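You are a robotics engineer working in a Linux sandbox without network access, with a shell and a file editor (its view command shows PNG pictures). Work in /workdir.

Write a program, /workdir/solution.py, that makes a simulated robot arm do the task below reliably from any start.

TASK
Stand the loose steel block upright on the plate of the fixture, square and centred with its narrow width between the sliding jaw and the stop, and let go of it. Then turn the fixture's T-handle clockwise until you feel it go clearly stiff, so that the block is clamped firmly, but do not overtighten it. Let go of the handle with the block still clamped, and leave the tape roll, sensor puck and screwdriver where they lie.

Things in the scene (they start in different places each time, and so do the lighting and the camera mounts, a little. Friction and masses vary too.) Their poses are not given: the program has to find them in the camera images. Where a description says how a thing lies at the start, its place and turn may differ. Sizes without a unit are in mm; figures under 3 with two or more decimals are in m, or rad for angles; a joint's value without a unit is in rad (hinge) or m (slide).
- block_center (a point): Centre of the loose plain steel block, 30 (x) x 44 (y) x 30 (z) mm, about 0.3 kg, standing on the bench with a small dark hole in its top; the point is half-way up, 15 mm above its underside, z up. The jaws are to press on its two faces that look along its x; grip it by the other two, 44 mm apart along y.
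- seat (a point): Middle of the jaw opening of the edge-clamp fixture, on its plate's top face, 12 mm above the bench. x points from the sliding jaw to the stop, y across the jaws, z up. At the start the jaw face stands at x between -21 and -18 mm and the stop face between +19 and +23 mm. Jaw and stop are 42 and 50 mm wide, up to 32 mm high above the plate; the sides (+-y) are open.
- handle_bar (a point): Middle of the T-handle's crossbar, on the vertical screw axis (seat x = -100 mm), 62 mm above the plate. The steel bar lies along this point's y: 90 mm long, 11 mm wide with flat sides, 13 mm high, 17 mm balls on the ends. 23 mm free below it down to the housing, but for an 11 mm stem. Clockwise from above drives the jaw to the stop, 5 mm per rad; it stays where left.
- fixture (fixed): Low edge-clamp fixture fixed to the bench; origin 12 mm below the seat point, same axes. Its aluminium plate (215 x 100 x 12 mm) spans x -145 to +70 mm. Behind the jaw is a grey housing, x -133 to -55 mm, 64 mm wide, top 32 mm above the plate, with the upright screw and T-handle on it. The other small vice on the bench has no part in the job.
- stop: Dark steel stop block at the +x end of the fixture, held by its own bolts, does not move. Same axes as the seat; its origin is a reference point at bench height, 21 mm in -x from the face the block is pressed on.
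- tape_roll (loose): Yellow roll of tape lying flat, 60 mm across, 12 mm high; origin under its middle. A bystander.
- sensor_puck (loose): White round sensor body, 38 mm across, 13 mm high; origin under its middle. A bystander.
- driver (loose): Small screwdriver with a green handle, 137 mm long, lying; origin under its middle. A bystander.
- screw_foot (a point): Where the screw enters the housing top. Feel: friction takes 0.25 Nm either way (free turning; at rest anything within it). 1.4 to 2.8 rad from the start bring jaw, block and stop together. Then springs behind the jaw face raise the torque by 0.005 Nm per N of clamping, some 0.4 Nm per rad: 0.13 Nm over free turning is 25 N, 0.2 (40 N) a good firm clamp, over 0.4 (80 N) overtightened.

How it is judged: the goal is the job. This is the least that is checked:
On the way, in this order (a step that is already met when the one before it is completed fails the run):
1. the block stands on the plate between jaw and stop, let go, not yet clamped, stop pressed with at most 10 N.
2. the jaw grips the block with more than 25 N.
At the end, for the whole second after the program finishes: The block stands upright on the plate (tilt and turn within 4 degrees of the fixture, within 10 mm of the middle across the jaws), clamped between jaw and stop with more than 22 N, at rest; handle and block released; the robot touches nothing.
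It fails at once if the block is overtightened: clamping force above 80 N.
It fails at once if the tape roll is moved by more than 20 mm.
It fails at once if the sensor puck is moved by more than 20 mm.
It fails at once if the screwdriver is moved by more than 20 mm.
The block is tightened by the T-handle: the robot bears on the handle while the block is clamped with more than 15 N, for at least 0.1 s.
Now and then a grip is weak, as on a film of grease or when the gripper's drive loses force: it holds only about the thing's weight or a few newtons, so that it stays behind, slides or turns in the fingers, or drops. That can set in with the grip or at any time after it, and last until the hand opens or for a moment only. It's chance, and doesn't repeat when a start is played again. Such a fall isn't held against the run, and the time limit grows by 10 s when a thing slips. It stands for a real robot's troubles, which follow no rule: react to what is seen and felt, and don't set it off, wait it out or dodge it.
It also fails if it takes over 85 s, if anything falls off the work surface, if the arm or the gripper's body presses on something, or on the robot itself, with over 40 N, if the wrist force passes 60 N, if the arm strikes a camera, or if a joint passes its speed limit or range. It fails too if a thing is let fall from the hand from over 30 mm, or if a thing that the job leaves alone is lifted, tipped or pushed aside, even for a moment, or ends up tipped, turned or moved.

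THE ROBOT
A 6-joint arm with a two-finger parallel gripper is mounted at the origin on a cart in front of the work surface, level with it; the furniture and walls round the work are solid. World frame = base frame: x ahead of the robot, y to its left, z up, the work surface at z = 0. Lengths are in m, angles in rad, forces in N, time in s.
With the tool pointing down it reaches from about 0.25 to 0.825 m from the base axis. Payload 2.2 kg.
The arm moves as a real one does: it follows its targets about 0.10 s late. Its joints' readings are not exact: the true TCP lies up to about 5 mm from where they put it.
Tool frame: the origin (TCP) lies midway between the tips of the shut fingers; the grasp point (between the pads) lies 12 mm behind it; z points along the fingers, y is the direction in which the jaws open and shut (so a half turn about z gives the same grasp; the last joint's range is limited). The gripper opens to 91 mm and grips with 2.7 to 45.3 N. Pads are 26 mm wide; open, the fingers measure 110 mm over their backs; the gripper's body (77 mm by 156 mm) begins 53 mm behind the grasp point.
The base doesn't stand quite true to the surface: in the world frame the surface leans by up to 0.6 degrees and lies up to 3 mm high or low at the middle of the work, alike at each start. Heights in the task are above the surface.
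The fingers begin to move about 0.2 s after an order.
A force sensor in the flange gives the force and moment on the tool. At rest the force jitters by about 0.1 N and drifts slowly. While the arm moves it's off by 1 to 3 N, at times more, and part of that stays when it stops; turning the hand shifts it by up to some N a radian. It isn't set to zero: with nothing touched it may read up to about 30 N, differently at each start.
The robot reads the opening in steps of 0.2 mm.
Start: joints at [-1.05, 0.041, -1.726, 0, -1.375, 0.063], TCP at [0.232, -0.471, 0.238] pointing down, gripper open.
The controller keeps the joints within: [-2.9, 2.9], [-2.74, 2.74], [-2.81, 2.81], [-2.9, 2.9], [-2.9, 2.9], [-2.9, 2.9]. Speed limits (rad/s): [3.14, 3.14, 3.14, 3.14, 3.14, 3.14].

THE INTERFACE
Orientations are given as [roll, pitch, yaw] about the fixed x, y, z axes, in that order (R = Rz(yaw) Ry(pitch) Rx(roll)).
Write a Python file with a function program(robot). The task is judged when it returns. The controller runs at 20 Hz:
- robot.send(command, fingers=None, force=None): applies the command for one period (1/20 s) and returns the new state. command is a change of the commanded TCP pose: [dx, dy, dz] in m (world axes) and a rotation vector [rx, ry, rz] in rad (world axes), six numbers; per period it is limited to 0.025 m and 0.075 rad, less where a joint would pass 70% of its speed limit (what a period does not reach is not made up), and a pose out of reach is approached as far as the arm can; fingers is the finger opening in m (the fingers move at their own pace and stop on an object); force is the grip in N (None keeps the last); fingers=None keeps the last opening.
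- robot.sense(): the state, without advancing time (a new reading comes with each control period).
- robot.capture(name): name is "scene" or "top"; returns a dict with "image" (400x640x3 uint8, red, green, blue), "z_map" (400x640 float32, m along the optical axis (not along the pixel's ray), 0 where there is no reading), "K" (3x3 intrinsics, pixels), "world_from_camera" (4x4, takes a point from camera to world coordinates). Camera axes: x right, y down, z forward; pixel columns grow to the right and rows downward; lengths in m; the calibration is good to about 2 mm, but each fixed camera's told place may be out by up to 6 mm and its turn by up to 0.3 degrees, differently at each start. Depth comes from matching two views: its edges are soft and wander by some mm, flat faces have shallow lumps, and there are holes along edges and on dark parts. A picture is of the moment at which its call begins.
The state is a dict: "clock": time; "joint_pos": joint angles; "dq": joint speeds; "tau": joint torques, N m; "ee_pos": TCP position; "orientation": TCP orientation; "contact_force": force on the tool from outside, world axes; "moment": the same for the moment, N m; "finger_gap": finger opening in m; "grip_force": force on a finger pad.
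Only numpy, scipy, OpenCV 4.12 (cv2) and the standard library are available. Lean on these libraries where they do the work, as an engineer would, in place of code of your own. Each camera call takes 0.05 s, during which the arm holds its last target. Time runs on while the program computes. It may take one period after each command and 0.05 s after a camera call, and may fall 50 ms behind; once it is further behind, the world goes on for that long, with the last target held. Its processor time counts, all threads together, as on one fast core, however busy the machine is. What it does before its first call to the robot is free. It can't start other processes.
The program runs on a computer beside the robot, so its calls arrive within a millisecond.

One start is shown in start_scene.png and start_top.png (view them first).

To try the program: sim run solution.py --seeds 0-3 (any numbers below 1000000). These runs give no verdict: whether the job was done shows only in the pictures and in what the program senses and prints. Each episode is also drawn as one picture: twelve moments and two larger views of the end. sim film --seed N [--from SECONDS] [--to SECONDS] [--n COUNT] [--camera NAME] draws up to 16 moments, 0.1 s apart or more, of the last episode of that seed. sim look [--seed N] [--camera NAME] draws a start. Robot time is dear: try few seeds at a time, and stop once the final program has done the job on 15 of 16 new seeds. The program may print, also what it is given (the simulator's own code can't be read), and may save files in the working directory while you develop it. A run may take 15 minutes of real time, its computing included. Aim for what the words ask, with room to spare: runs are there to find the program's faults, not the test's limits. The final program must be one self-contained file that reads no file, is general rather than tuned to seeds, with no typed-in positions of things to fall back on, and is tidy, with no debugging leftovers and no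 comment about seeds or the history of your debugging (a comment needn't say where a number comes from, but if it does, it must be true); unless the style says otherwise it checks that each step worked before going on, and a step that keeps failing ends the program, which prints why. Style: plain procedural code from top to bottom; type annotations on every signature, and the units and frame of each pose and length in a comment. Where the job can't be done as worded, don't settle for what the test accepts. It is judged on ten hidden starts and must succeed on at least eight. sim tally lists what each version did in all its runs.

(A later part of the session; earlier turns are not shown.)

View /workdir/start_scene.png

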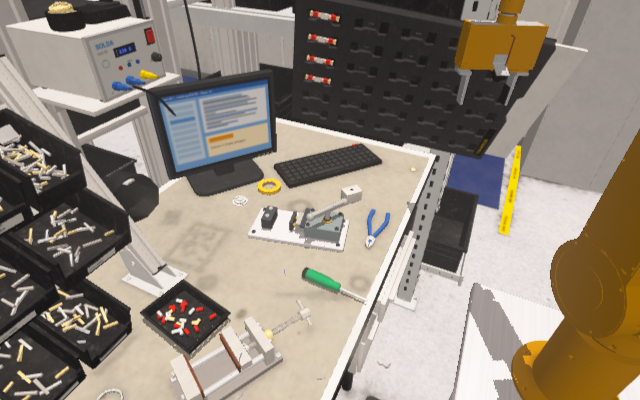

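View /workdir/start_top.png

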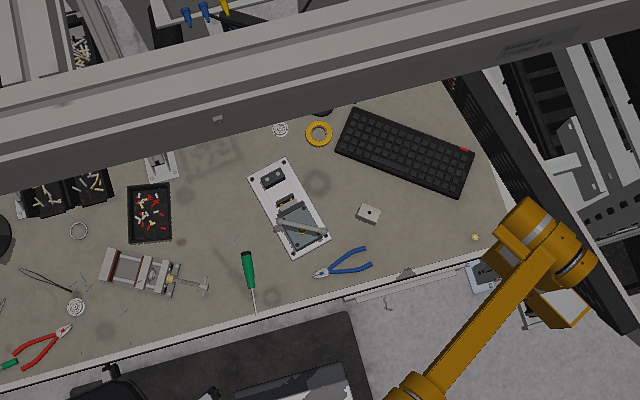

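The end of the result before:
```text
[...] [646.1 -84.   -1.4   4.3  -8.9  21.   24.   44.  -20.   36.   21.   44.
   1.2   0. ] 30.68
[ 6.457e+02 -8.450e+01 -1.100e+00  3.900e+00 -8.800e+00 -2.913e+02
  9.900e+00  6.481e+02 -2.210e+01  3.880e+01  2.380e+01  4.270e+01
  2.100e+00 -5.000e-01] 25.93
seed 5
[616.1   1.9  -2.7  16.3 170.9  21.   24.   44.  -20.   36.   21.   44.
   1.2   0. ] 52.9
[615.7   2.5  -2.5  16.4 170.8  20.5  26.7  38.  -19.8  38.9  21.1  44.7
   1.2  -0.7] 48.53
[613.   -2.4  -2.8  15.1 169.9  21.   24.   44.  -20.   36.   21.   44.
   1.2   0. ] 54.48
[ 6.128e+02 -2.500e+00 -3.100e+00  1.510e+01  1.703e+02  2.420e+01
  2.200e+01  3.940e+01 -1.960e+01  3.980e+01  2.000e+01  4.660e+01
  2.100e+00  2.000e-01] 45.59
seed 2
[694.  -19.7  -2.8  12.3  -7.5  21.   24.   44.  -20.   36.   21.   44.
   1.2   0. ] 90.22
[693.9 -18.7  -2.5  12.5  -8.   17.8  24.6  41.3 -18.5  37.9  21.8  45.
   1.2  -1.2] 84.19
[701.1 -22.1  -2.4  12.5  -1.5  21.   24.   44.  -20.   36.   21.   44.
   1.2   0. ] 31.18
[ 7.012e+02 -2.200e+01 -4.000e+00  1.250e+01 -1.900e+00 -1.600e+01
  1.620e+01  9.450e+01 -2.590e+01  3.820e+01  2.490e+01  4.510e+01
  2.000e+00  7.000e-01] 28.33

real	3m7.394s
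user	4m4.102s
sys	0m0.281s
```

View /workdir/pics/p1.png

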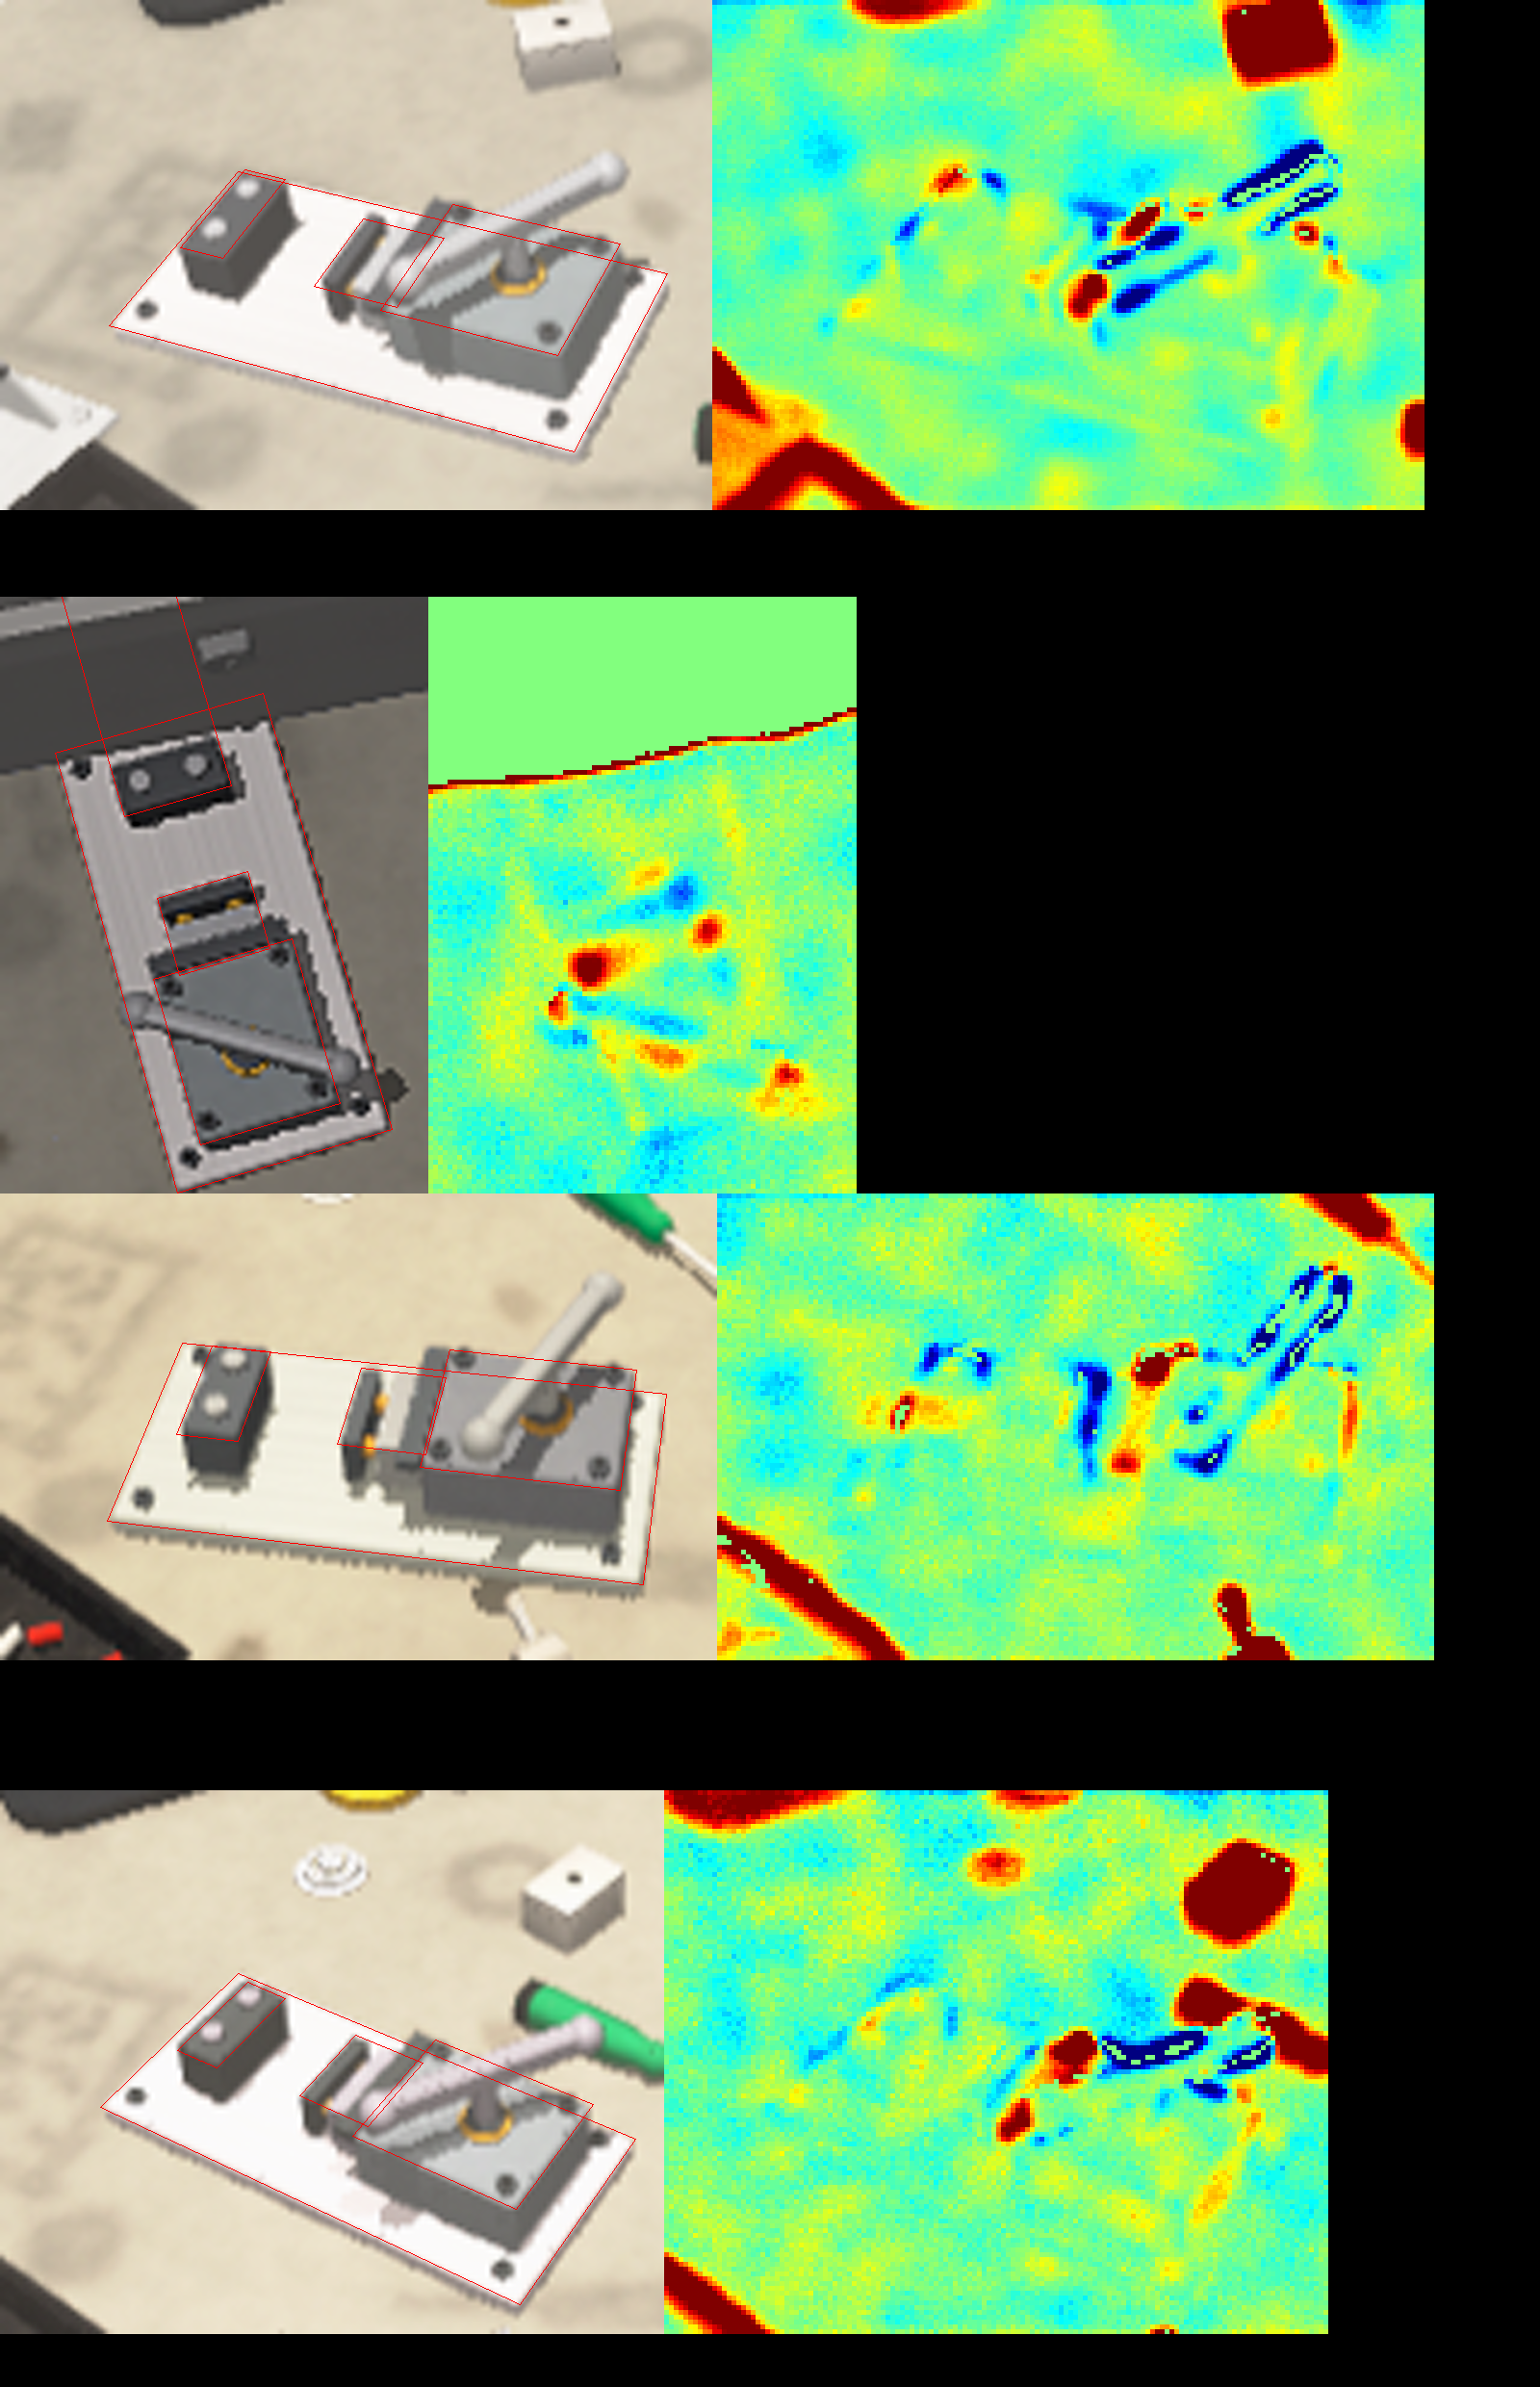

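```bash
cd /workdir; cat > solution.py <<'E'
"""Stand the steel block in the edge-clamp fixture and tighten the T-handle by feel.

Lengths are in m, angles in rad, forces in N and torques in Nm unless a comment says mm.
A pose is a 4x4 matrix that takes points from the thing's own frame to the frame named. Frames:
  world    the robot's base frame, as its joint readings give it.
  bench    the scene camera's idea of the world, levelled so that the bench it sees is z = 0.
  fixture  origin 12 mm below the seat, x from the jaw to the stop, z up.
  bar      origin on the screw axis at the fixture's base, x along the T-handle's bar, z up.
  block    origin at the block's centre, y along its 44 mm side, z out of the face with the hole.
  hand     origin at the TCP, y along the finger travel, z from the fingertips to the wrist.
"""
from dataclasses import dataclass, replace
from typing import Any, Callable

import cv2
import numpy as np
from scipy import ndimage, optimize
from scipy.spatial.transform import Rotation

PERIOD = 0.05  # s, one control step
TOOL_IN_HAND = np.diag([1.0, -1.0, -1.0, 1.0])  # pose of the robot's tool frame, hand frame

# Shapes as boxes [low corner, high corner], written in mm and kept in m, each in its own frame.
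FIXTURE_BOXES = 1e-3 * np.array([
    [[-145, -50, 0], [70, 50, 12]],  # plate
    [[-133, -32, 0], [-48, 32, 44]],  # housing and slide guide
    [[-48, -21, 0], [-19.5, 21, 37]],  # jaw
    [[21, -25, 0], [44, 25, 40]],  # stop
    [[-105, -5, 0], [-95, 5, 70]],  # stem
])
BAR_BOXES = 1e-3 * np.array([
    [[-45, -5.5, 67.5], [45, 5.5, 80.5]],
    [[-52, -7, 67], [-38, 7, 81]],
    [[38, -7, 67], [52, 7, 81]],
])
BLOCK_BOXES = 1e-3 * np.array([[[-15, -22, -15], [15, 22, 15]]])
HAND_FACES = np.array([0.020, 0.078, 0.173])  # m, hand frame: the body's +-x, +-y and top faces

SCREW_X = -0.100  # m, fixture frame
BAR_Z = 0.074  # m, fixture frame
BAR_WIDTH = 0.011  # m
BLOCK_LENGTH = 0.044  # m, between the gripped faces
SEATED = np.array([0.0007, 0.0, 0.027])  # m, fixture frame: block centre midway in the opening

TIP_BELOW_CENTRE = 0.008  # m, TCP below the centre of the held block
CARRY_Z = 0.068  # m, fixture frame: centre of the carried block, which then clears jaw and stop
CLEAR_Z = 0.125  # m, bench frame: TCP height that clears everything on the fixture
WRIST_RANGE = 2.75  # rad, the part of the last joint's range that is used
FULL_GRIP = 45.0  # N
TOUCH_FORCE = 4.0  # N, rise that counts as a touch
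FIRM_TORQUE = 0.21  # Nm over free turning, about 42 N of clamping
MOST_TURN = 3.8  # rad, more than closing the widest gap and clamping can take

DEPTH_BLUR = {"scene": 1.2, "top": 2.1}  # pixels, softness of each camera's depth edges


class StepFailed(Exception):
    """A step cannot be completed; the message says why."""


@dataclass
class View:
    """An averaged picture from one camera."""
    name: str
    intrinsics: np.ndarray  # 3x3, pixels
    pose: np.ndarray  # camera pose, bench frame
    depth: np.ndarray  # m along the optical axis, NaN where there is no reading
    grey: np.ndarray  # brightness, 0..255


@dataclass
class Arm:
    """The robot and what it was last told."""
    robot: Any
    state: dict  # the latest reading
    command: np.ndarray  # commanded hand pose, world frame
    bench: np.ndarray  # pose of the bench frame, world frame


# ---------------------------------------------------------------- geometry

def make_pose(x: float = 0.0, y: float = 0.0, z: float = 0.0, yaw: float = 0.0,
              pitch: float = 0.0, roll: float = 0.0) -> np.ndarray:
    """Pose from a position (m) and angles (rad), in the frame in which they are given."""
    pose = np.eye(4)
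    pose[:3, :3] = Rotation.from_euler("xyz", [roll, pitch, yaw]).as_matrix()
    pose[:3, 3] = x, y, z
    return pose


def transform(pose: np.ndarray, points: np.ndarray) -> np.ndarray:
    """Points (m) taken from a pose's own frame to the frame in which the pose is given."""
    return points @ pose[:3, :3].T + pose[:3, 3]


def yaw_of(pose: np.ndarray) -> float:
    """Heading (rad) of a pose, taken from its y axis, in the frame in which it is given."""
    return float(np.arctan2(-pose[0, 1], pose[1, 1]))


def wrap_half_turn(angle: float) -> float:
    """The angle (rad) modulo a half turn, within +-pi/2."""
    return (angle + np.pi / 2) % np.pi - np.pi / 2


def at_height(pose: np.ndarray, z: float) -> np.ndarray:
    """The pose moved to height z (m), both in the bench frame."""
    return make_pose(z=z - pose[2, 3]) @ pose


# ---------------------------------------------------------------- cameras

def capture(robot: Any, name: str, frames: int, pose: np.ndarray | None = None) -> View:
    """Average some frames; pose is the camera's, bench frame (None: as told, world frame)."""
    shots = [robot.capture(name) for _ in range(frames)]
    count = sum((shot["z_map"] > 0).astype(np.float32) for shot in shots)
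    depth = sum(shot["z_map"] for shot in shots) / np.where(count >= frames / 2, count, np.nan)
    grey = cv2.cvtColor(shots[0]["image"], cv2.COLOR_RGB2GRAY).astype(np.float32)
    if pose is None:
        pose = shots[0]["world_from_camera"]
    return View(name, np.asarray(shots[0]["K"]), np.asarray(pose), depth, grey)


def rays(view: View, u: np.ndarray, v: np.ndarray) -> np.ndarray:
    """Directions through pixels (u, v), bench frame, scaled to 1 m along the optical axis."""
    pixels = np.stack([u, v, np.ones_like(u)], axis=-1)
    return pixels @ (view.pose[:3, :3] @ np.linalg.inv(view.intrinsics)).T


def cloud(view: View) -> np.ndarray:
    """The point seen at each pixel (m, bench frame), NaN where there is no reading."""
    v, u = np.indices(view.depth.shape)
    return view.pose[:3, 3] + rays(view, u, v) * view.depth[..., None]


def project(view: View, points: np.ndarray) -> np.ndarray:
    """Pixels (u, v) of points (m, bench frame)."""
    seen = transform(np.linalg.inv(view.pose), points) @ view.intrinsics.T
    return seen[..., :2] / seen[..., 2:]


def in_reach(points: np.ndarray) -> np.ndarray:
    """Which points (m, bench frame) lie ahead of the robot and within its reach."""
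    radius = np.hypot(points[..., 0], points[..., 1])
    return (points[..., 0] > 0.25) & (radius < 0.825)


def find_bench(view: View) -> np.ndarray:
    """Pose of the bench plane in the frame in which the view's camera pose is given."""
    points = cloud(view)[::2, ::2]
    points = points[in_reach(points) & (np.abs(points[..., 2]) < 0.03)]
    if len(points) < 500:
        raise StepFailed(f"the {view.name} camera does not see the bench")
    terms = np.c_[points[:, :2], np.ones(len(points))]
    plane = np.array([0.0, 0.0, np.median(points[:, 2])])
    for band in (0.008, 0.005, 0.004, 0.003, 0.003):  # m
        near = np.abs(points[:, 2] - terms @ plane) < band
        plane = np.linalg.lstsq(terms[near], points[near, 2], rcond=None)[0]
    return make_pose(z=plane[2], pitch=-plane[0], roll=plane[1])


def clusters(points: np.ndarray) -> list[np.ndarray]:
    """Split points (m, bench frame) into groups that hang together as seen from above."""
    if len(points) == 0:
        return []
    cells = tuple(((points[:, :2] - points[:, :2].min(axis=0)) / 0.004).astype(int).T)
    filled = np.zeros((cells[0].max() + 1, cells[1].max() + 1), bool)
    filled[cells] = True
    labels = ndimage.label(filled, np.ones((3, 3)))[0][cells]
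    return [points[labels == label] for label in np.flatnonzero(np.bincount(labels) >= 25)]


def outline(points: np.ndarray) -> tuple[np.ndarray, float, float, float]:
    """Centre (m), length and width (m) and heading (rad) of points' footprint, bench frame."""
    centre, (length, width), degrees = cv2.minAreaRect(points[:, :2].astype(np.float32))
    heading = np.radians(degrees) + (np.pi / 2 if width > length else 0.0)
    return np.array(centre), max(length, width), min(length, width), heading


def depth_error(view: View, backdrop: np.ndarray, around: np.ndarray,
                bounds: np.ndarray) -> Callable[[list], np.ndarray]:
    """Make a function that compares the view with solids drawn in front of a backdrop.

    The backdrop is a depth map (m). The comparison covers the pixels of the box bounds (m) in the
    pose around (bench frame). The function takes a list of (pose in the bench frame, boxes) and
    gives the drawn less the seen depth (m) at each pixel that has a reading and is not hidden.
    """
    corners = np.stack(np.meshgrid(*bounds.T), axis=-1).reshape(-1, 3)
    pixels = project(view, transform(around, corners))
    size = np.array(view.depth.shape[::-1])
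    u0, v0 = np.clip(pixels.min(axis=0), 0, size - 2).astype(int)
    u1, v1 = np.clip(pixels.max(axis=0), [u0 + 2, v0 + 2], size).astype(int)
    v, u = np.mgrid[2 * v0:2 * v1, 2 * u0:2 * u1] / 2 - 0.25  # 2 x 2 rays for each pixel
    directions = rays(view, u, v).reshape(-1, 3).T.astype(np.float32)
    seen, behind = view.depth[v0:v1, u0:u1], backdrop[v0:v1, u0:u1]
    heights = view.pose[2, 3] + directions[2].reshape(u.shape)[::2, ::2] * seen
    usable = heights < 0.1
    behind_fine = np.kron(behind, np.ones((2, 2))).astype(np.float32).ravel()

    def error(solids: list) -> np.ndarray:
        """Depth differences (m) for solids given as (pose in the bench frame, boxes)."""
        drawn = behind_fine
        for pose, boxes in solids:
            eye = transform(np.linalg.inv(pose), view.pose[:3, 3])
            slopes = 1 / (pose[:3, :3].T.astype(np.float32) @ directions + np.float32(1e-12))
            for low, high in (boxes - eye).astype(np.float32)[..., None]:
                first, second = low * slopes, high * slopes
                enter = np.minimum(first, second).max(axis=0)
                leave = np.maximum(first, second).min(axis=0)
                drawn = np.where((enter < leave) & (enter < drawn), enter, drawn)
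        relief = cv2.resize((drawn - behind_fine).reshape(u.shape), seen.shape[::-1],
                            interpolation=cv2.INTER_AREA)
        return (behind + cv2.GaussianBlur(relief, (0, 0), DEPTH_BLUR[view.name]) - seen)[usable]

    return error


def bench_depth(view: View) -> np.ndarray:
    """Depth map (m) that the camera would give of the bare bench plane."""
    v, u = np.indices(view.depth.shape)
    return view.pose[2, 3] / np.maximum(-rays(view, u, v)[..., 2], 0.05)


def misfit(errors: np.ndarray) -> float:
    """Mean size (m) of depth errors, each capped so that clutter does not dominate."""
    return float(np.minimum(np.abs(errors), 0.015).mean()) if len(errors) else np.inf


def refine(errors: Callable[[np.ndarray], np.ndarray], guess: np.ndarray,
           steps: list[float]) -> np.ndarray:
    """Robust fit of pose numbers (m, rad; bench frame), differentiating over the given steps."""
    def jacobian(values: np.ndarray) -> np.ndarray:
        """Central differences at the pose numbers (m, rad; bench frame)."""
        return np.stack([(errors(values + step) - errors(values - step)) / (2 * step.sum())
                         for step in np.diag(steps)], axis=1)

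    shift = optimize.least_squares(lambda d: errors(guess + d), np.zeros(len(guess)),
                                   lambda d: jacobian(guess + d), loss="soft_l1", f_scale=0.002,
                                   x_scale=4 * np.array(steps), ftol=2e-3, max_nfev=10).x
    return guess + shift


def fixture_solids(values: np.ndarray) -> list:
    """Fixture and bar from x, y, z (m) of the screw's base and both headings (rad), bench frame."""
    x, y, z, heading, bar_heading = values
    return [(make_pose(x, y, z, heading) @ make_pose(x=-SCREW_X), FIXTURE_BOXES),
            (make_pose(x, y, z, bar_heading), BAR_BOXES)]


def fit_fixture(view: View, guess: np.ndarray) -> np.ndarray:
    """Refine the numbers that fixture_solids takes (m, rad; bench frame) in one view."""
    bounds = np.array([[-0.155, -0.06, 0.0], [0.08, 0.06, 0.05]])  # m, fixture frame
    error = depth_error(view, bench_depth(view), fixture_solids(guess)[0][0], bounds)
    return refine(lambda values: error(fixture_solids(values)), guess,
                  [0.001, 0.001, 0.001, 0.015, 0.03])


def find_fixture(scene: View) -> np.ndarray:
    """Find the fixture by its raised bar; gives what fixture_solids takes (bench frame)."""
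    points = cloud(scene)
    points = points[in_reach(points) & (points[..., 2] < 0.12) & (points[..., 2] > -0.01)]
    best_share, best = 0.0, None
    for group in clusters(points[points[:, 2] > 0.062]):
        centre, length, width, bar_heading = outline(group)
        if not (0.07 < length < 0.14 and width < 0.04):
            continue
        near = points[np.linalg.norm(points[:, :2] - centre, axis=1) < 0.18][::4]
        for heading in np.radians(np.arange(-180, 180, 4)):
            values = np.array([*centre, 0.0, heading, bar_heading])
            local = transform(np.linalg.inv(fixture_solids(values)[0][0]), near)
            tops = np.zeros(len(local))
            for low, high in FIXTURE_BOXES[:4]:
                tops[np.all((local[:, :2] > low[:2]) & (local[:, :2] < high[:2]), axis=1)] = high[2]
            matches = np.abs(local[:, 2] - tops)[tops > 0] < 0.006
            share = matches.sum() / (len(matches) + 50)
            if share > best_share:
                best_share, best = share, values
    if best_share < 0.35:
        raise StepFailed("the fixture is not to be seen")
    return fit_fixture(scene, fit_fixture(scene, best))


def find_hole(view: View, block: np.ndarray) -> np.ndarray | None:
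    """Middle (m, bench frame) of the dark hole in the top of a block pose (bench frame), if seen."""
    grid = np.linspace(-0.011, 0.011, 23)  # m, block frame
    face = transform(block, np.stack(np.meshgrid(grid, grid, [0.015]), axis=-1)[:, :, 0])
    pixels = project(view, face).astype(np.float32)
    depth = cv2.remap(view.depth.astype(np.float32), pixels, None, cv2.INTER_NEAREST)
    expected = transform(np.linalg.inv(view.pose), face)[..., 2]
    if np.mean(np.abs(depth - expected) < 0.015) < 0.7:
        return None
    grey = cv2.remap(view.grey, pixels, None, cv2.INTER_LINEAR)
    surround = cv2.morphologyEx(grey, cv2.MORPH_CLOSE, np.ones((13, 13), np.uint8),
                                borderType=cv2.BORDER_REPLICATE)
    darkness = 1 - grey / np.maximum(surround, 1.0)
    if darkness.max() < 0.3:
        return None
    weights = np.maximum(darkness - darkness.max() / 2, 0.0)
    return np.average(face.reshape(-1, 3), axis=0, weights=weights.ravel())


def find_block(views: list[View], backdrops: list[np.ndarray]) -> np.ndarray:
    """Pose (bench frame) of the block among what stands in front of the backdrops (depth, m)."""
    points = np.vstack([cloud(view)[backdrop - view.depth > 0.012]
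                        for view, backdrop in zip(views, backdrops)])
    points = points[in_reach(points) & (points[:, 2] > 0.02) & (points[:, 2] < 0.09)]
    bounds = 0.036 * np.array([[-1, -1, -0.5], [1, 1, 0.5]])  # m, block frame
    candidates = []
    for group in clusters(points):
        centre, length, width, _ = outline(group)
        if not (0.025 < length < 0.075 and 0.018 < width < 0.06):
            continue
        middle = np.array([*centre, np.percentile(group[:, 2], 80) - 0.015])
        comparisons = [depth_error(view, backdrop, make_pose(*middle), bounds)
                       for view, backdrop in zip(views, backdrops)]

        def errors(values: np.ndarray) -> np.ndarray:
            """Depth errors (m) in all views for the block's pose numbers (bench frame)."""
            return np.concatenate([compare([(make_pose(*values), BLOCK_BOXES)])
                                   for compare in comparisons])

        guess = min((np.r_[middle, yaw] for yaw in np.radians(np.arange(0, 180, 15))),
                    key=lambda values: misfit(errors(values)))
        values = refine(errors, guess, [0.001, 0.001, 0.001, 0.05])
        candidates.append((misfit(errors(values)), make_pose(*values)))
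        print("DBG cand", (values * 1e3).round(1), length, width, len(group), candidates[-1][0])
    for residual, block in sorted(candidates, key=lambda candidate: candidate[0]):
        holes = [find_hole(view, block) for view in views]
        print("DBG holes", [None if h is None else ((h - block[:3, 3]) * 1e3).round(1) for h in holes])
        for hole in holes:
            if residual < 0.005 and hole is not None:
                return make_pose(*(hole - transform(block, np.array([0, 0, 0.015])))) @ block
    raise StepFailed("no upright block is to be seen")


def survey(robot: Any) -> tuple[list[View], np.ndarray, np.ndarray]:
    """First look: both views, the bench pose (world frame), the fixture's numbers (bench frame)."""
    scene, top = capture(robot, "scene", 10), capture(robot, "top", 8)
    bench = find_bench(scene)
    scene = replace(scene, pose=np.linalg.inv(bench) @ scene.pose)
    top = replace(top, pose=np.linalg.inv(find_bench(top)) @ top.pose)
    values = find_fixture(scene)
    from_top = fit_fixture(top, fit_fixture(top, values))
    print("DBG fixture", (values * 1e3).round(1), (from_top * 1e3).round(1))
    top = replace(top, pose=make_pose(*(values[:2] - from_top[:2])) @ top.pose)
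    return [scene, top], bench, values


def without_block(view: View, block: np.ndarray) -> np.ndarray:
    """The view's depth map (m) with bare bench in place of the block (pose in the bench frame)."""
    corners = np.stack(np.meshgrid(*(1.5 * BLOCK_BOXES[0]).T), axis=-1).reshape(-1, 3)
    hull = cv2.convexHull(project(view, transform(block, corners)).round().astype(np.int32))
    covered = cv2.fillConvexPoly(np.zeros(view.depth.shape, np.uint8), hull, 1) > 0
    nearest = ndimage.distance_transform_edt(np.isnan(view.depth), False, False, True)
    return np.where(covered, bench_depth(view), view.depth[tuple(nearest)])


# ---------------------------------------------------------------- arm

def sensed_hand(state: dict) -> np.ndarray:
    """Hand pose (world frame) according to the joint readings."""
    return make_pose(*state["ee_pos"], *state["orientation"][::-1]) @ TOOL_IN_HAND


def commanded(arm: Arm) -> np.ndarray:
    """Commanded hand pose, bench frame."""
    return np.linalg.inv(arm.bench) @ arm.command


def step(arm: Arm, hand: np.ndarray, fingers: float | None = None,
         force: float | None = None) -> None:
    """Command a hand pose (bench frame), finger opening (m) and grip (N) for one period."""
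    target = arm.bench @ hand
    turn = Rotation.from_matrix(target[:3, :3] @ arm.command[:3, :3].T).as_rotvec()
    arm.state = arm.robot.send(np.r_[target[:3, 3] - arm.command[:3, 3], turn], fingers, force)
    arm.command = target


def wrench(state: dict) -> np.ndarray:
    """Force (N) and moment (Nm) on the tool, world axes."""
    return np.r_[state["contact_force"], state["moment"]]


def hold(arm: Arm, seconds: float, fingers: float | None = None,
         force: float | None = None) -> np.ndarray:
    """Keep still, with a new opening (m) and grip (N) if given; gives the settled wrench."""
    readings = []
    for _ in range(round(seconds / PERIOD)):
        step(arm, commanded(arm), fingers, force)
        readings.append(wrench(arm.state))
    return np.mean(readings[-4:], axis=0)


def move(arm: Arm, hand: np.ndarray, speed: float = 0.2, fingers: float | None = None) -> None:
    """Move straight to a hand pose (bench frame) at a mean speed (m/s), opening to fingers (m).

    The hand turns the way that does not pass the last joint's limit.
    """
    start = commanded(arm)
    begin, end = (np.r_[pose[:3, 3], Rotation.from_matrix(pose[:3, :3]).as_euler("xyz")[::-1]]
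                  for pose in (start, hand))
    for values in (begin, end):
        values[3] = np.arctan2(values[1], values[0]) - wrist_angle(make_pose(*values))
    seconds = max(np.linalg.norm(end[:3] - begin[:3]) / speed,
                  np.linalg.norm(end[3:] - begin[3:]) / 0.9, 0.4)
    for phase in np.linspace(0, np.pi, int(np.ceil(seconds / PERIOD)) + 1)[1:]:
        step(arm, make_pose(*(begin + (end - begin) * (1 - np.cos(phase)) / 2)), fingers)


def wrist_angle(hand: np.ndarray) -> float:
    """Last joint's angle (rad), to within 0.1, for a hand pose (bench frame) that points down."""
    return (np.arctan2(hand[1, 3], hand[0, 3]) - yaw_of(hand) + np.pi) % (2 * np.pi) - np.pi


def either_way(hand: np.ndarray, wrist: float) -> np.ndarray:
    """The hand pose (bench frame) or its half turn, whichever is nearer a wrist angle (rad)."""
    return min(hand, hand @ make_pose(yaw=np.pi), key=lambda pose: abs(wrist_angle(pose) - wrist))


def advance(arm: Arm, hand: np.ndarray, speed: float, carrying: bool = False) -> bool:
    """Go straight to a hand position (pose, bench frame) at speed (m/s); True if touch stops it.

    When carrying, it also stops as soon as the block has left the fingers.
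    """
    rest = hold(arm, 0.3)[:3]
    start = commanded(arm)
    way = hand[:3, 3] - start[:3, 3]
    for share in np.linspace(0, 1, int(np.linalg.norm(way) / (speed * PERIOD)) + 2)[1:]:
        step(arm, make_pose(*(share * way)) @ start)
        if (rest - arm.state["contact_force"]) @ way > TOUCH_FORCE * np.linalg.norm(way):
            step(arm, make_pose(*(-2 * PERIOD * speed * way / np.linalg.norm(way))) @ commanded(arm))
            return True
        if carrying and not holds_block(arm):
            break
    return False


def register_hand(arm: Arm, scene: View) -> None:
    """Shift the arm's bench frame so that the hand is where the scene camera sees its body."""
    hold(arm, 0.3)
    view = capture(arm.robot, "scene", 6, scene.pose)
    hand = np.linalg.inv(arm.bench) @ sensed_hand(arm.robot.sense())
    points = transform(np.linalg.inv(hand), cloud(view).reshape(-1, 3))
    points = points[np.all(np.abs(points - [0, 0, 0.13]) < 0.11, axis=1)]
    towards = transform(np.linalg.inv(hand), view.pose[:3, 3]) - [0, 0, HAND_FACES[2]]
    faces = np.sign(towards) * HAND_FACES
    error = np.zeros(3)  # m, hand frame
    for band in (0.015, 0.008, 0.004):  # m
        x, y, z = (points - error).T
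        long_clear = (np.abs(y) > 0.025) & (np.abs(y) < 0.07)
        upright = (z > 0.1) & (z < 0.166)
        patches = (long_clear & upright, (np.abs(x) < 0.013) & upright,
                   long_clear & (np.abs(x) < 0.013))
        for axis, patch in enumerate(patches):
            gaps = points[patch, axis] - faces[axis]
            gaps = gaps[np.abs(gaps - error[axis]) < band]
            if len(gaps) >= 30 and abs(towards[axis]) > 0.25 * np.linalg.norm(towards):
                error[axis] = np.median(gaps)
            elif axis == 2:
                raise StepFailed("the scene camera does not see the hand where it should be")
    arm.bench = arm.bench @ make_pose(*(-hand[:3, :3] @ error))
    print("DBG hand", (hand[:3, :3] @ error * 1e3).round(1), towards.round(2), arm.state["clock"])


def close_on(arm: Arm, width: float, force: float) -> bool:
    """Close the fingers with a force (N); True if they come to rest at the width (m)."""
    gaps = []
    for _ in range(40):
        step(arm, commanded(arm), 0.0, force)
        gaps.append(arm.state["finger_gap"])
        if len(gaps) > 10 and abs(gaps[-1] - gaps[-4]) < 0.0003:
            break
    return abs(gaps[-1] - width) < 0.003


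# ---------------------------------------------------------------- the block

def holds_block(arm: Arm) -> bool:
    """Whether the fingers stand apart by the block's length."""
    return abs(arm.state["finger_gap"] - BLOCK_LENGTH) < 0.004


def pick_block(arm: Arm, scene: View, block: np.ndarray) -> bool:
    """Grip the block (pose, bench frame) by its end faces; True if it is between the fingers."""
    grasp = either_way(block @ make_pose(z=-TIP_BELOW_CENTRE), 0.0)
    move(arm, at_height(grasp, max(CLEAR_Z, commanded(arm)[2, 3] - 0.05)), 0.25, 0.066)
    move(arm, grasp @ make_pose(z=0.05))
    register_hand(arm, scene)
    move(arm, grasp @ make_pose(z=0.032))
    if advance(arm, grasp, 0.025):
        print("the fingers touched something on the way down to the block")
        return False
    hold(arm, 0.15)
    return close_on(arm, BLOCK_LENGTH, FULL_GRIP)


def place_block(arm: Arm, scene: View, fixture: np.ndarray) -> bool:
    """Carry the held block to the fixture (pose, bench frame); True once it stands on the plate."""
    seat = either_way(fixture @ make_pose(*SEATED) @ make_pose(z=-TIP_BELOW_CENTRE), 0.0)
    above = seat @ make_pose(z=CARRY_Z - SEATED[2])
    move(arm, at_height(commanded(arm), above[2, 3]), 0.07)
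    if not holds_block(arm):
        return False
    side = transform(np.linalg.inv(above), commanded(arm)[:3, 3])[1]  # m, hand frame
    move(arm, above @ make_pose(y=np.clip(side, -0.09, 0.09)), 0.15)
    move(arm, above, 0.12)
    register_hand(arm, scene)
    for offset in (0.0, 0.003, -0.003, 0.006, -0.006):  # m, along the hand's x
        move(arm, above @ make_pose(x=offset, z=-0.006))
        if not holds_block(arm):
            return False
        touched = advance(arm, seat @ make_pose(x=offset, z=-0.004), 0.012, carrying=True)
        short = commanded(arm)[2, 3] - seat[2, 3]  # m
        print("DBG place", offset, touched, short, arm.state["clock"])
        if short < 0.02:
            return holds_block(arm)
        move(arm, at_height(commanded(arm), above[2, 3] - 0.006))
    raise StepFailed("the block does not go in between jaw and stop")


def let_go(arm: Arm, opening: float) -> None:
    """Open the fingers to an opening (m), check that they did, and rise clear of the fixture."""
    for _ in range(40):
        step(arm, commanded(arm), opening)
        if abs(arm.state["finger_gap"] - opening) < 0.002:
            break
    else:
        raise StepFailed("the fingers do not open")
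    move(arm, at_height(commanded(arm), CLEAR_Z), 0.12)


def is_seated(block: np.ndarray, fixture: np.ndarray) -> bool:
    """Whether the block stands square and centred in the jaw opening (poses, bench frame)."""
    local = np.linalg.inv(fixture) @ block
    print("DBG seated", ((local[:3, 3] - SEATED) * 1e3).round(1), np.degrees(wrap_half_turn(yaw_of(local))))
    return bool(np.all(np.abs(local[:3, 3] - SEATED) < [0.008, 0.005, 0.004])
                and abs(wrap_half_turn(yaw_of(local))) < 0.2)


def look_for_block(arm: Arm, views: list[View], backdrops: list[np.ndarray]) -> np.ndarray:
    """Take new pictures and give the block's pose (bench frame)."""
    hold(arm, 0.2)
    return find_block([capture(arm.robot, view.name, 6, view.pose) for view in views], backdrops)


# ---------------------------------------------------------------- the handle

def map_sensor_zero(arm: Arm, start: np.ndarray, sweep: float) -> np.ndarray:
    """Turn the free hand back through sweep (rad) to start (hand pose, bench frame).

    The sensor's zero shifts as the hand turns; this gives it as polynomials in the wrist angle.
    """
    move(arm, start @ make_pose(yaw=-sweep))
    angles, readings = [], []
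    for phase in np.linspace(0, np.pi, int(sweep / (0.9 * PERIOD)) + 10):
        step(arm, start @ make_pose(yaw=-sweep * (1 + np.cos(phase)) / 2))
        angles.append(arm.state["joint_pos"][5])
        readings.append(wrench(arm.state))
    return np.polyfit(angles, readings, 4)


def load(arm: Arm, zero: np.ndarray) -> np.ndarray:
    """Force (N) and moment (Nm) on the tool, world axes, less the sensor's zero."""
    return wrench(arm.state) - np.polyval(zero, arm.state["joint_pos"][5])


def yield_step(arm: Arm, zero: np.ndarray, turn: float = 0.0, force: float | None = None) -> float:
    """One period on the handle: turn clockwise (rad) and give way to forces; gives torque (Nm)."""
    push = load(arm, zero)[:3]
    give = np.clip(2e-5 * (push - np.clip(push, -1.0, 1.0)), -0.0005, 0.0005)  # m, bench frame
    step(arm, make_pose(*give) @ commanded(arm) @ make_pose(yaw=-turn), 0.0, force)
    return float(load(arm, zero)[5])


def tighten(arm: Arm, scene: View, bar: np.ndarray) -> None:
    """Turn the T-handle (bar pose, bench frame) clockwise until it is firm."""
    grasp = either_way(bar @ make_pose(z=BAR_Z - 0.010), np.pi / 2 - WRIST_RANGE)
    room = min(WRIST_RANGE - wrist_angle(grasp), MOST_TURN)
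    zero = map_sensor_zero(arm, at_height(grasp, CLEAR_Z), room)
    move(arm, grasp @ make_pose(z=0.025), fingers=0.04)
    if advance(arm, grasp, 0.025):
        raise StepFailed("the fingers touched something on the way down to the handle")
    zero[-1] += hold(arm, 0.4) - np.polyval(zero, arm.state["joint_pos"][5])
    for force in np.r_[np.full(20, 8.0), np.linspace(8.0, FULL_GRIP, 10), np.full(5, FULL_GRIP)]:
        t = yield_step(arm, zero, force=force)
    print("DBG grip", arm.state["finger_gap"], (commanded(arm) - grasp)[:3, 3] * 1e3)
    turned, torques, free = 0.0, [], None
    while turned < room:
        excess = 0.0 if free is None else np.median(torques[-5:]) - free
        if excess > FIRM_TORQUE:
            break
        turn = PERIOD * min(0.6 if excess < 0.06 else 0.25, 0.1 + 3 * turned)
        torques.append(yield_step(arm, zero, turn))
        turned += turn
        LOG.append((arm.state["clock"], turned, *load(arm, zero), arm.state["finger_gap"], arm.state["grip_force"], *(commanded(arm) - grasp)[:3, 3]))
        if free is None and turned > 1.0:
            free = np.median(torques[-20:])
    print("DBG turned", turned, free, excess, (commanded(arm) - grasp)[:3, 3] * 1e3)
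    let_go(arm, 0.04)

LOG = []
# ---------------------------------------------------------------- the job

def do_job(robot: Any) -> None:
    """Find everything, seat the block, clamp it and check the result."""
    views, bench, values = survey(robot)
    scene = views[0]
    (fixture, _), (bar, _) = fixture_solids(values)
    block = find_block(views, [bench_depth(view) for view in views])
    backdrops = [without_block(view, block) for view in views]
    state = robot.sense()
    print("DBG t", state["clock"])
    arm = Arm(robot, state, sensed_hand(state), bench)
    lookout = at_height(fixture @ make_pose(x=SCREW_X), CLEAR_Z + 0.02)

    for _ in range(4):
        if pick_block(arm, scene, block) and not place_block(arm, scene, fixture):
            print("the block slipped out of the fingers")
        let_go(arm, 0.066)
        move(arm, either_way(lookout, 0.0))
        block = look_for_block(arm, views, backdrops)
        if is_seated(block, fixture):
            break
    else:
        raise StepFailed("the block could not be seated in four tries")

    tighten(arm, scene, bar)
    is_seated(look_for_block(arm, views, backdrops), fixture)


def program(robot: Any) -> None:
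    """Entry point."""
    cv2.setNumThreads(1)
    try:
        do_job(robot)
    except StepFailed as failure:
        print(f"stopped: {failure}")
E
cat > dev/off.py <<'E'
import sys,pickle,time,numpy as np
sys.path.insert(0,'.');import solution as S
class R:
    def __init__(s,d):s.d=d;s.i=0
    def capture(s,n):s.i+=1;return s.d[n][s.i%len(s.d[n])]
for k in range(6):
    r=R(pickle.load(open(f'data/s{k}.pkl','rb')));t=time.process_time()
    v,b,f=S.survey(r);t1=time.process_time();bl=S.find_block(v,[S.bench_depth(x) for x in v]);t2=time.process_time();bd=[S.without_block(x,bl) for x in v];print(k,t1-t,t2-t1,time.process_time()-t2)
E
OPENBLAS_NUM_THREADS=1 python3 dev/off.py
```

```text
DBG fixture [ 529.7  -20.7   -2.4   90.5 1090.4] [ 535.3  -17.6   -3.2   88.2 1060. ]
DBG cand [ 605.9 -192.4   13.6 2224.4] 0.046756766736507416 0.0367012619972229 399 0.0028076750018997346
DBG cand [807.5  37.9  85.9 -92.8] 0.0471997931599617 0.027008820325136185 30 0.00499869289843186
DBG holes [array([-0.5,  0.1, 15. ]), array([-0.1,  2.3, 15. ])]
0 0.8230635310000001 0.17218289899999983 0.07073482100000006
DBG fixture [ 459.5  -17.    -2.9  334.7 1505.5] [ 453.1   -9.2   -2.7  314.9 1521.6]
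DBG cand [ 443.5 -400.    11.9 -130.5] 0.054700788110494614 0.029923856258392334 309 0.002903753770847141
DBG cand [585.1  27.1  21.5 244.2] 0.05919705703854561 0.035662438720464706 643 0.006024319348261716
DBG cand [ 806.2   41.4   88.5 -289.2] 0.055176421999931335 0.025635939091444016 38 0.0044756509634252825
DBG holes [array([-1.2, -2.7, 15. ]), array([-2.4, -1.2, 15. ])]
1 0.7332482919999999 0.17834231500000008 0.05826112299999986
DBG fixture [ 596.3  -41.1   -2.8  213.9 1462.5] [ 603.6  -43.6   -3.2  205.  1541.4]
DBG cand [ 524.1 -265.    15.3  842.6] 0.05577009543776512 0.03444989398121834 407 0.0025732263054715466
DBG cand [ 564.3 -388.1    7.6 2618.7] 0.03779106214642525 0.029776521027088165 55 0.00954788107710639
DBG cand [ 634.   487.2    6.  1492.5] 0.050853002816438675 0.02427014894783497 87 0.00525619712014972
DBG cand [722.2 -11.7  22.5 183.7] 0.06279439479112625 0.037047192454338074 298 0.005594368523374635
DBG holes [array([-1.7,  2.7, 15. ]), array([-3.4,  1.1, 15. ])]
2 0.7151644459999997 0.17889536400000017 0.05103928599999996
DBG fixture [ 548.8  -85.8   -2.4   74.9 1377.1] [ 546.1  -91.5   -2.    73.  1411.2]
DBG cand [ 543.9 -285.3   13.7  -77.1] 0.05269060283899307 0.031670816242694855 356 0.003192736951214692
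DBG cand [677.8 -73.8  22.9  94. ] 0.06781302392482758 0.04831486567854881 310 0.007591117685231693
DBG holes [array([ 1.8,  0.4, 15. ]), array([ 1.2,  0.9, 15. ])]
3 0.6487719360000002 0.07582654600000005 0.039076532000000164
DBG fixture [478.6 -21.7  -2.6 -51.6 958.8] [476.7 -20.9  -3.9 -86.  955.5]
DBG cand [ 480.6 -109.3    4.8 2778.1] 0.0413333959877491 0.03150634840130806 50 0.006910206665591534
DBG cand [ 521.6 -196.7   14.9 2966.3] 0.05232027918100357 0.03690727800130844 410 0.002015933403551908
DBG cand [610.6 -30.2  19.5 -83.3] 0.06244494020938873 0.035483717918395996 558 0.0058481742577108
DBG holes [array([ 0.6,  1.9, 15. ]), array([-1.1, -1.1, 15. ])]
4 0.7506275999999996 0.1516074120000006 0.03183308399999962
DBG fixture [ 520.2  -26.5   -2.5  294.9 1414.1] [ 516.3  -28.6   -2.1  262.5 1401.6]
DBG cand [ 522.9 -147.8   12.1 2906.4] 0.07326940447092056 0.03327874466776848 389 0.0036420031723130722
DBG cand [648.9  12.4  20.2 222.6] 0.06173477694392204 0.03560030460357666 570 0.006288854842211933
DBG holes [array([ 0.8, -0.5, 15. ]), array([-0.1,  0.7, 15. ])]
5 0.7075725119999996 0.1341022970000001 0.05175472599999953
```

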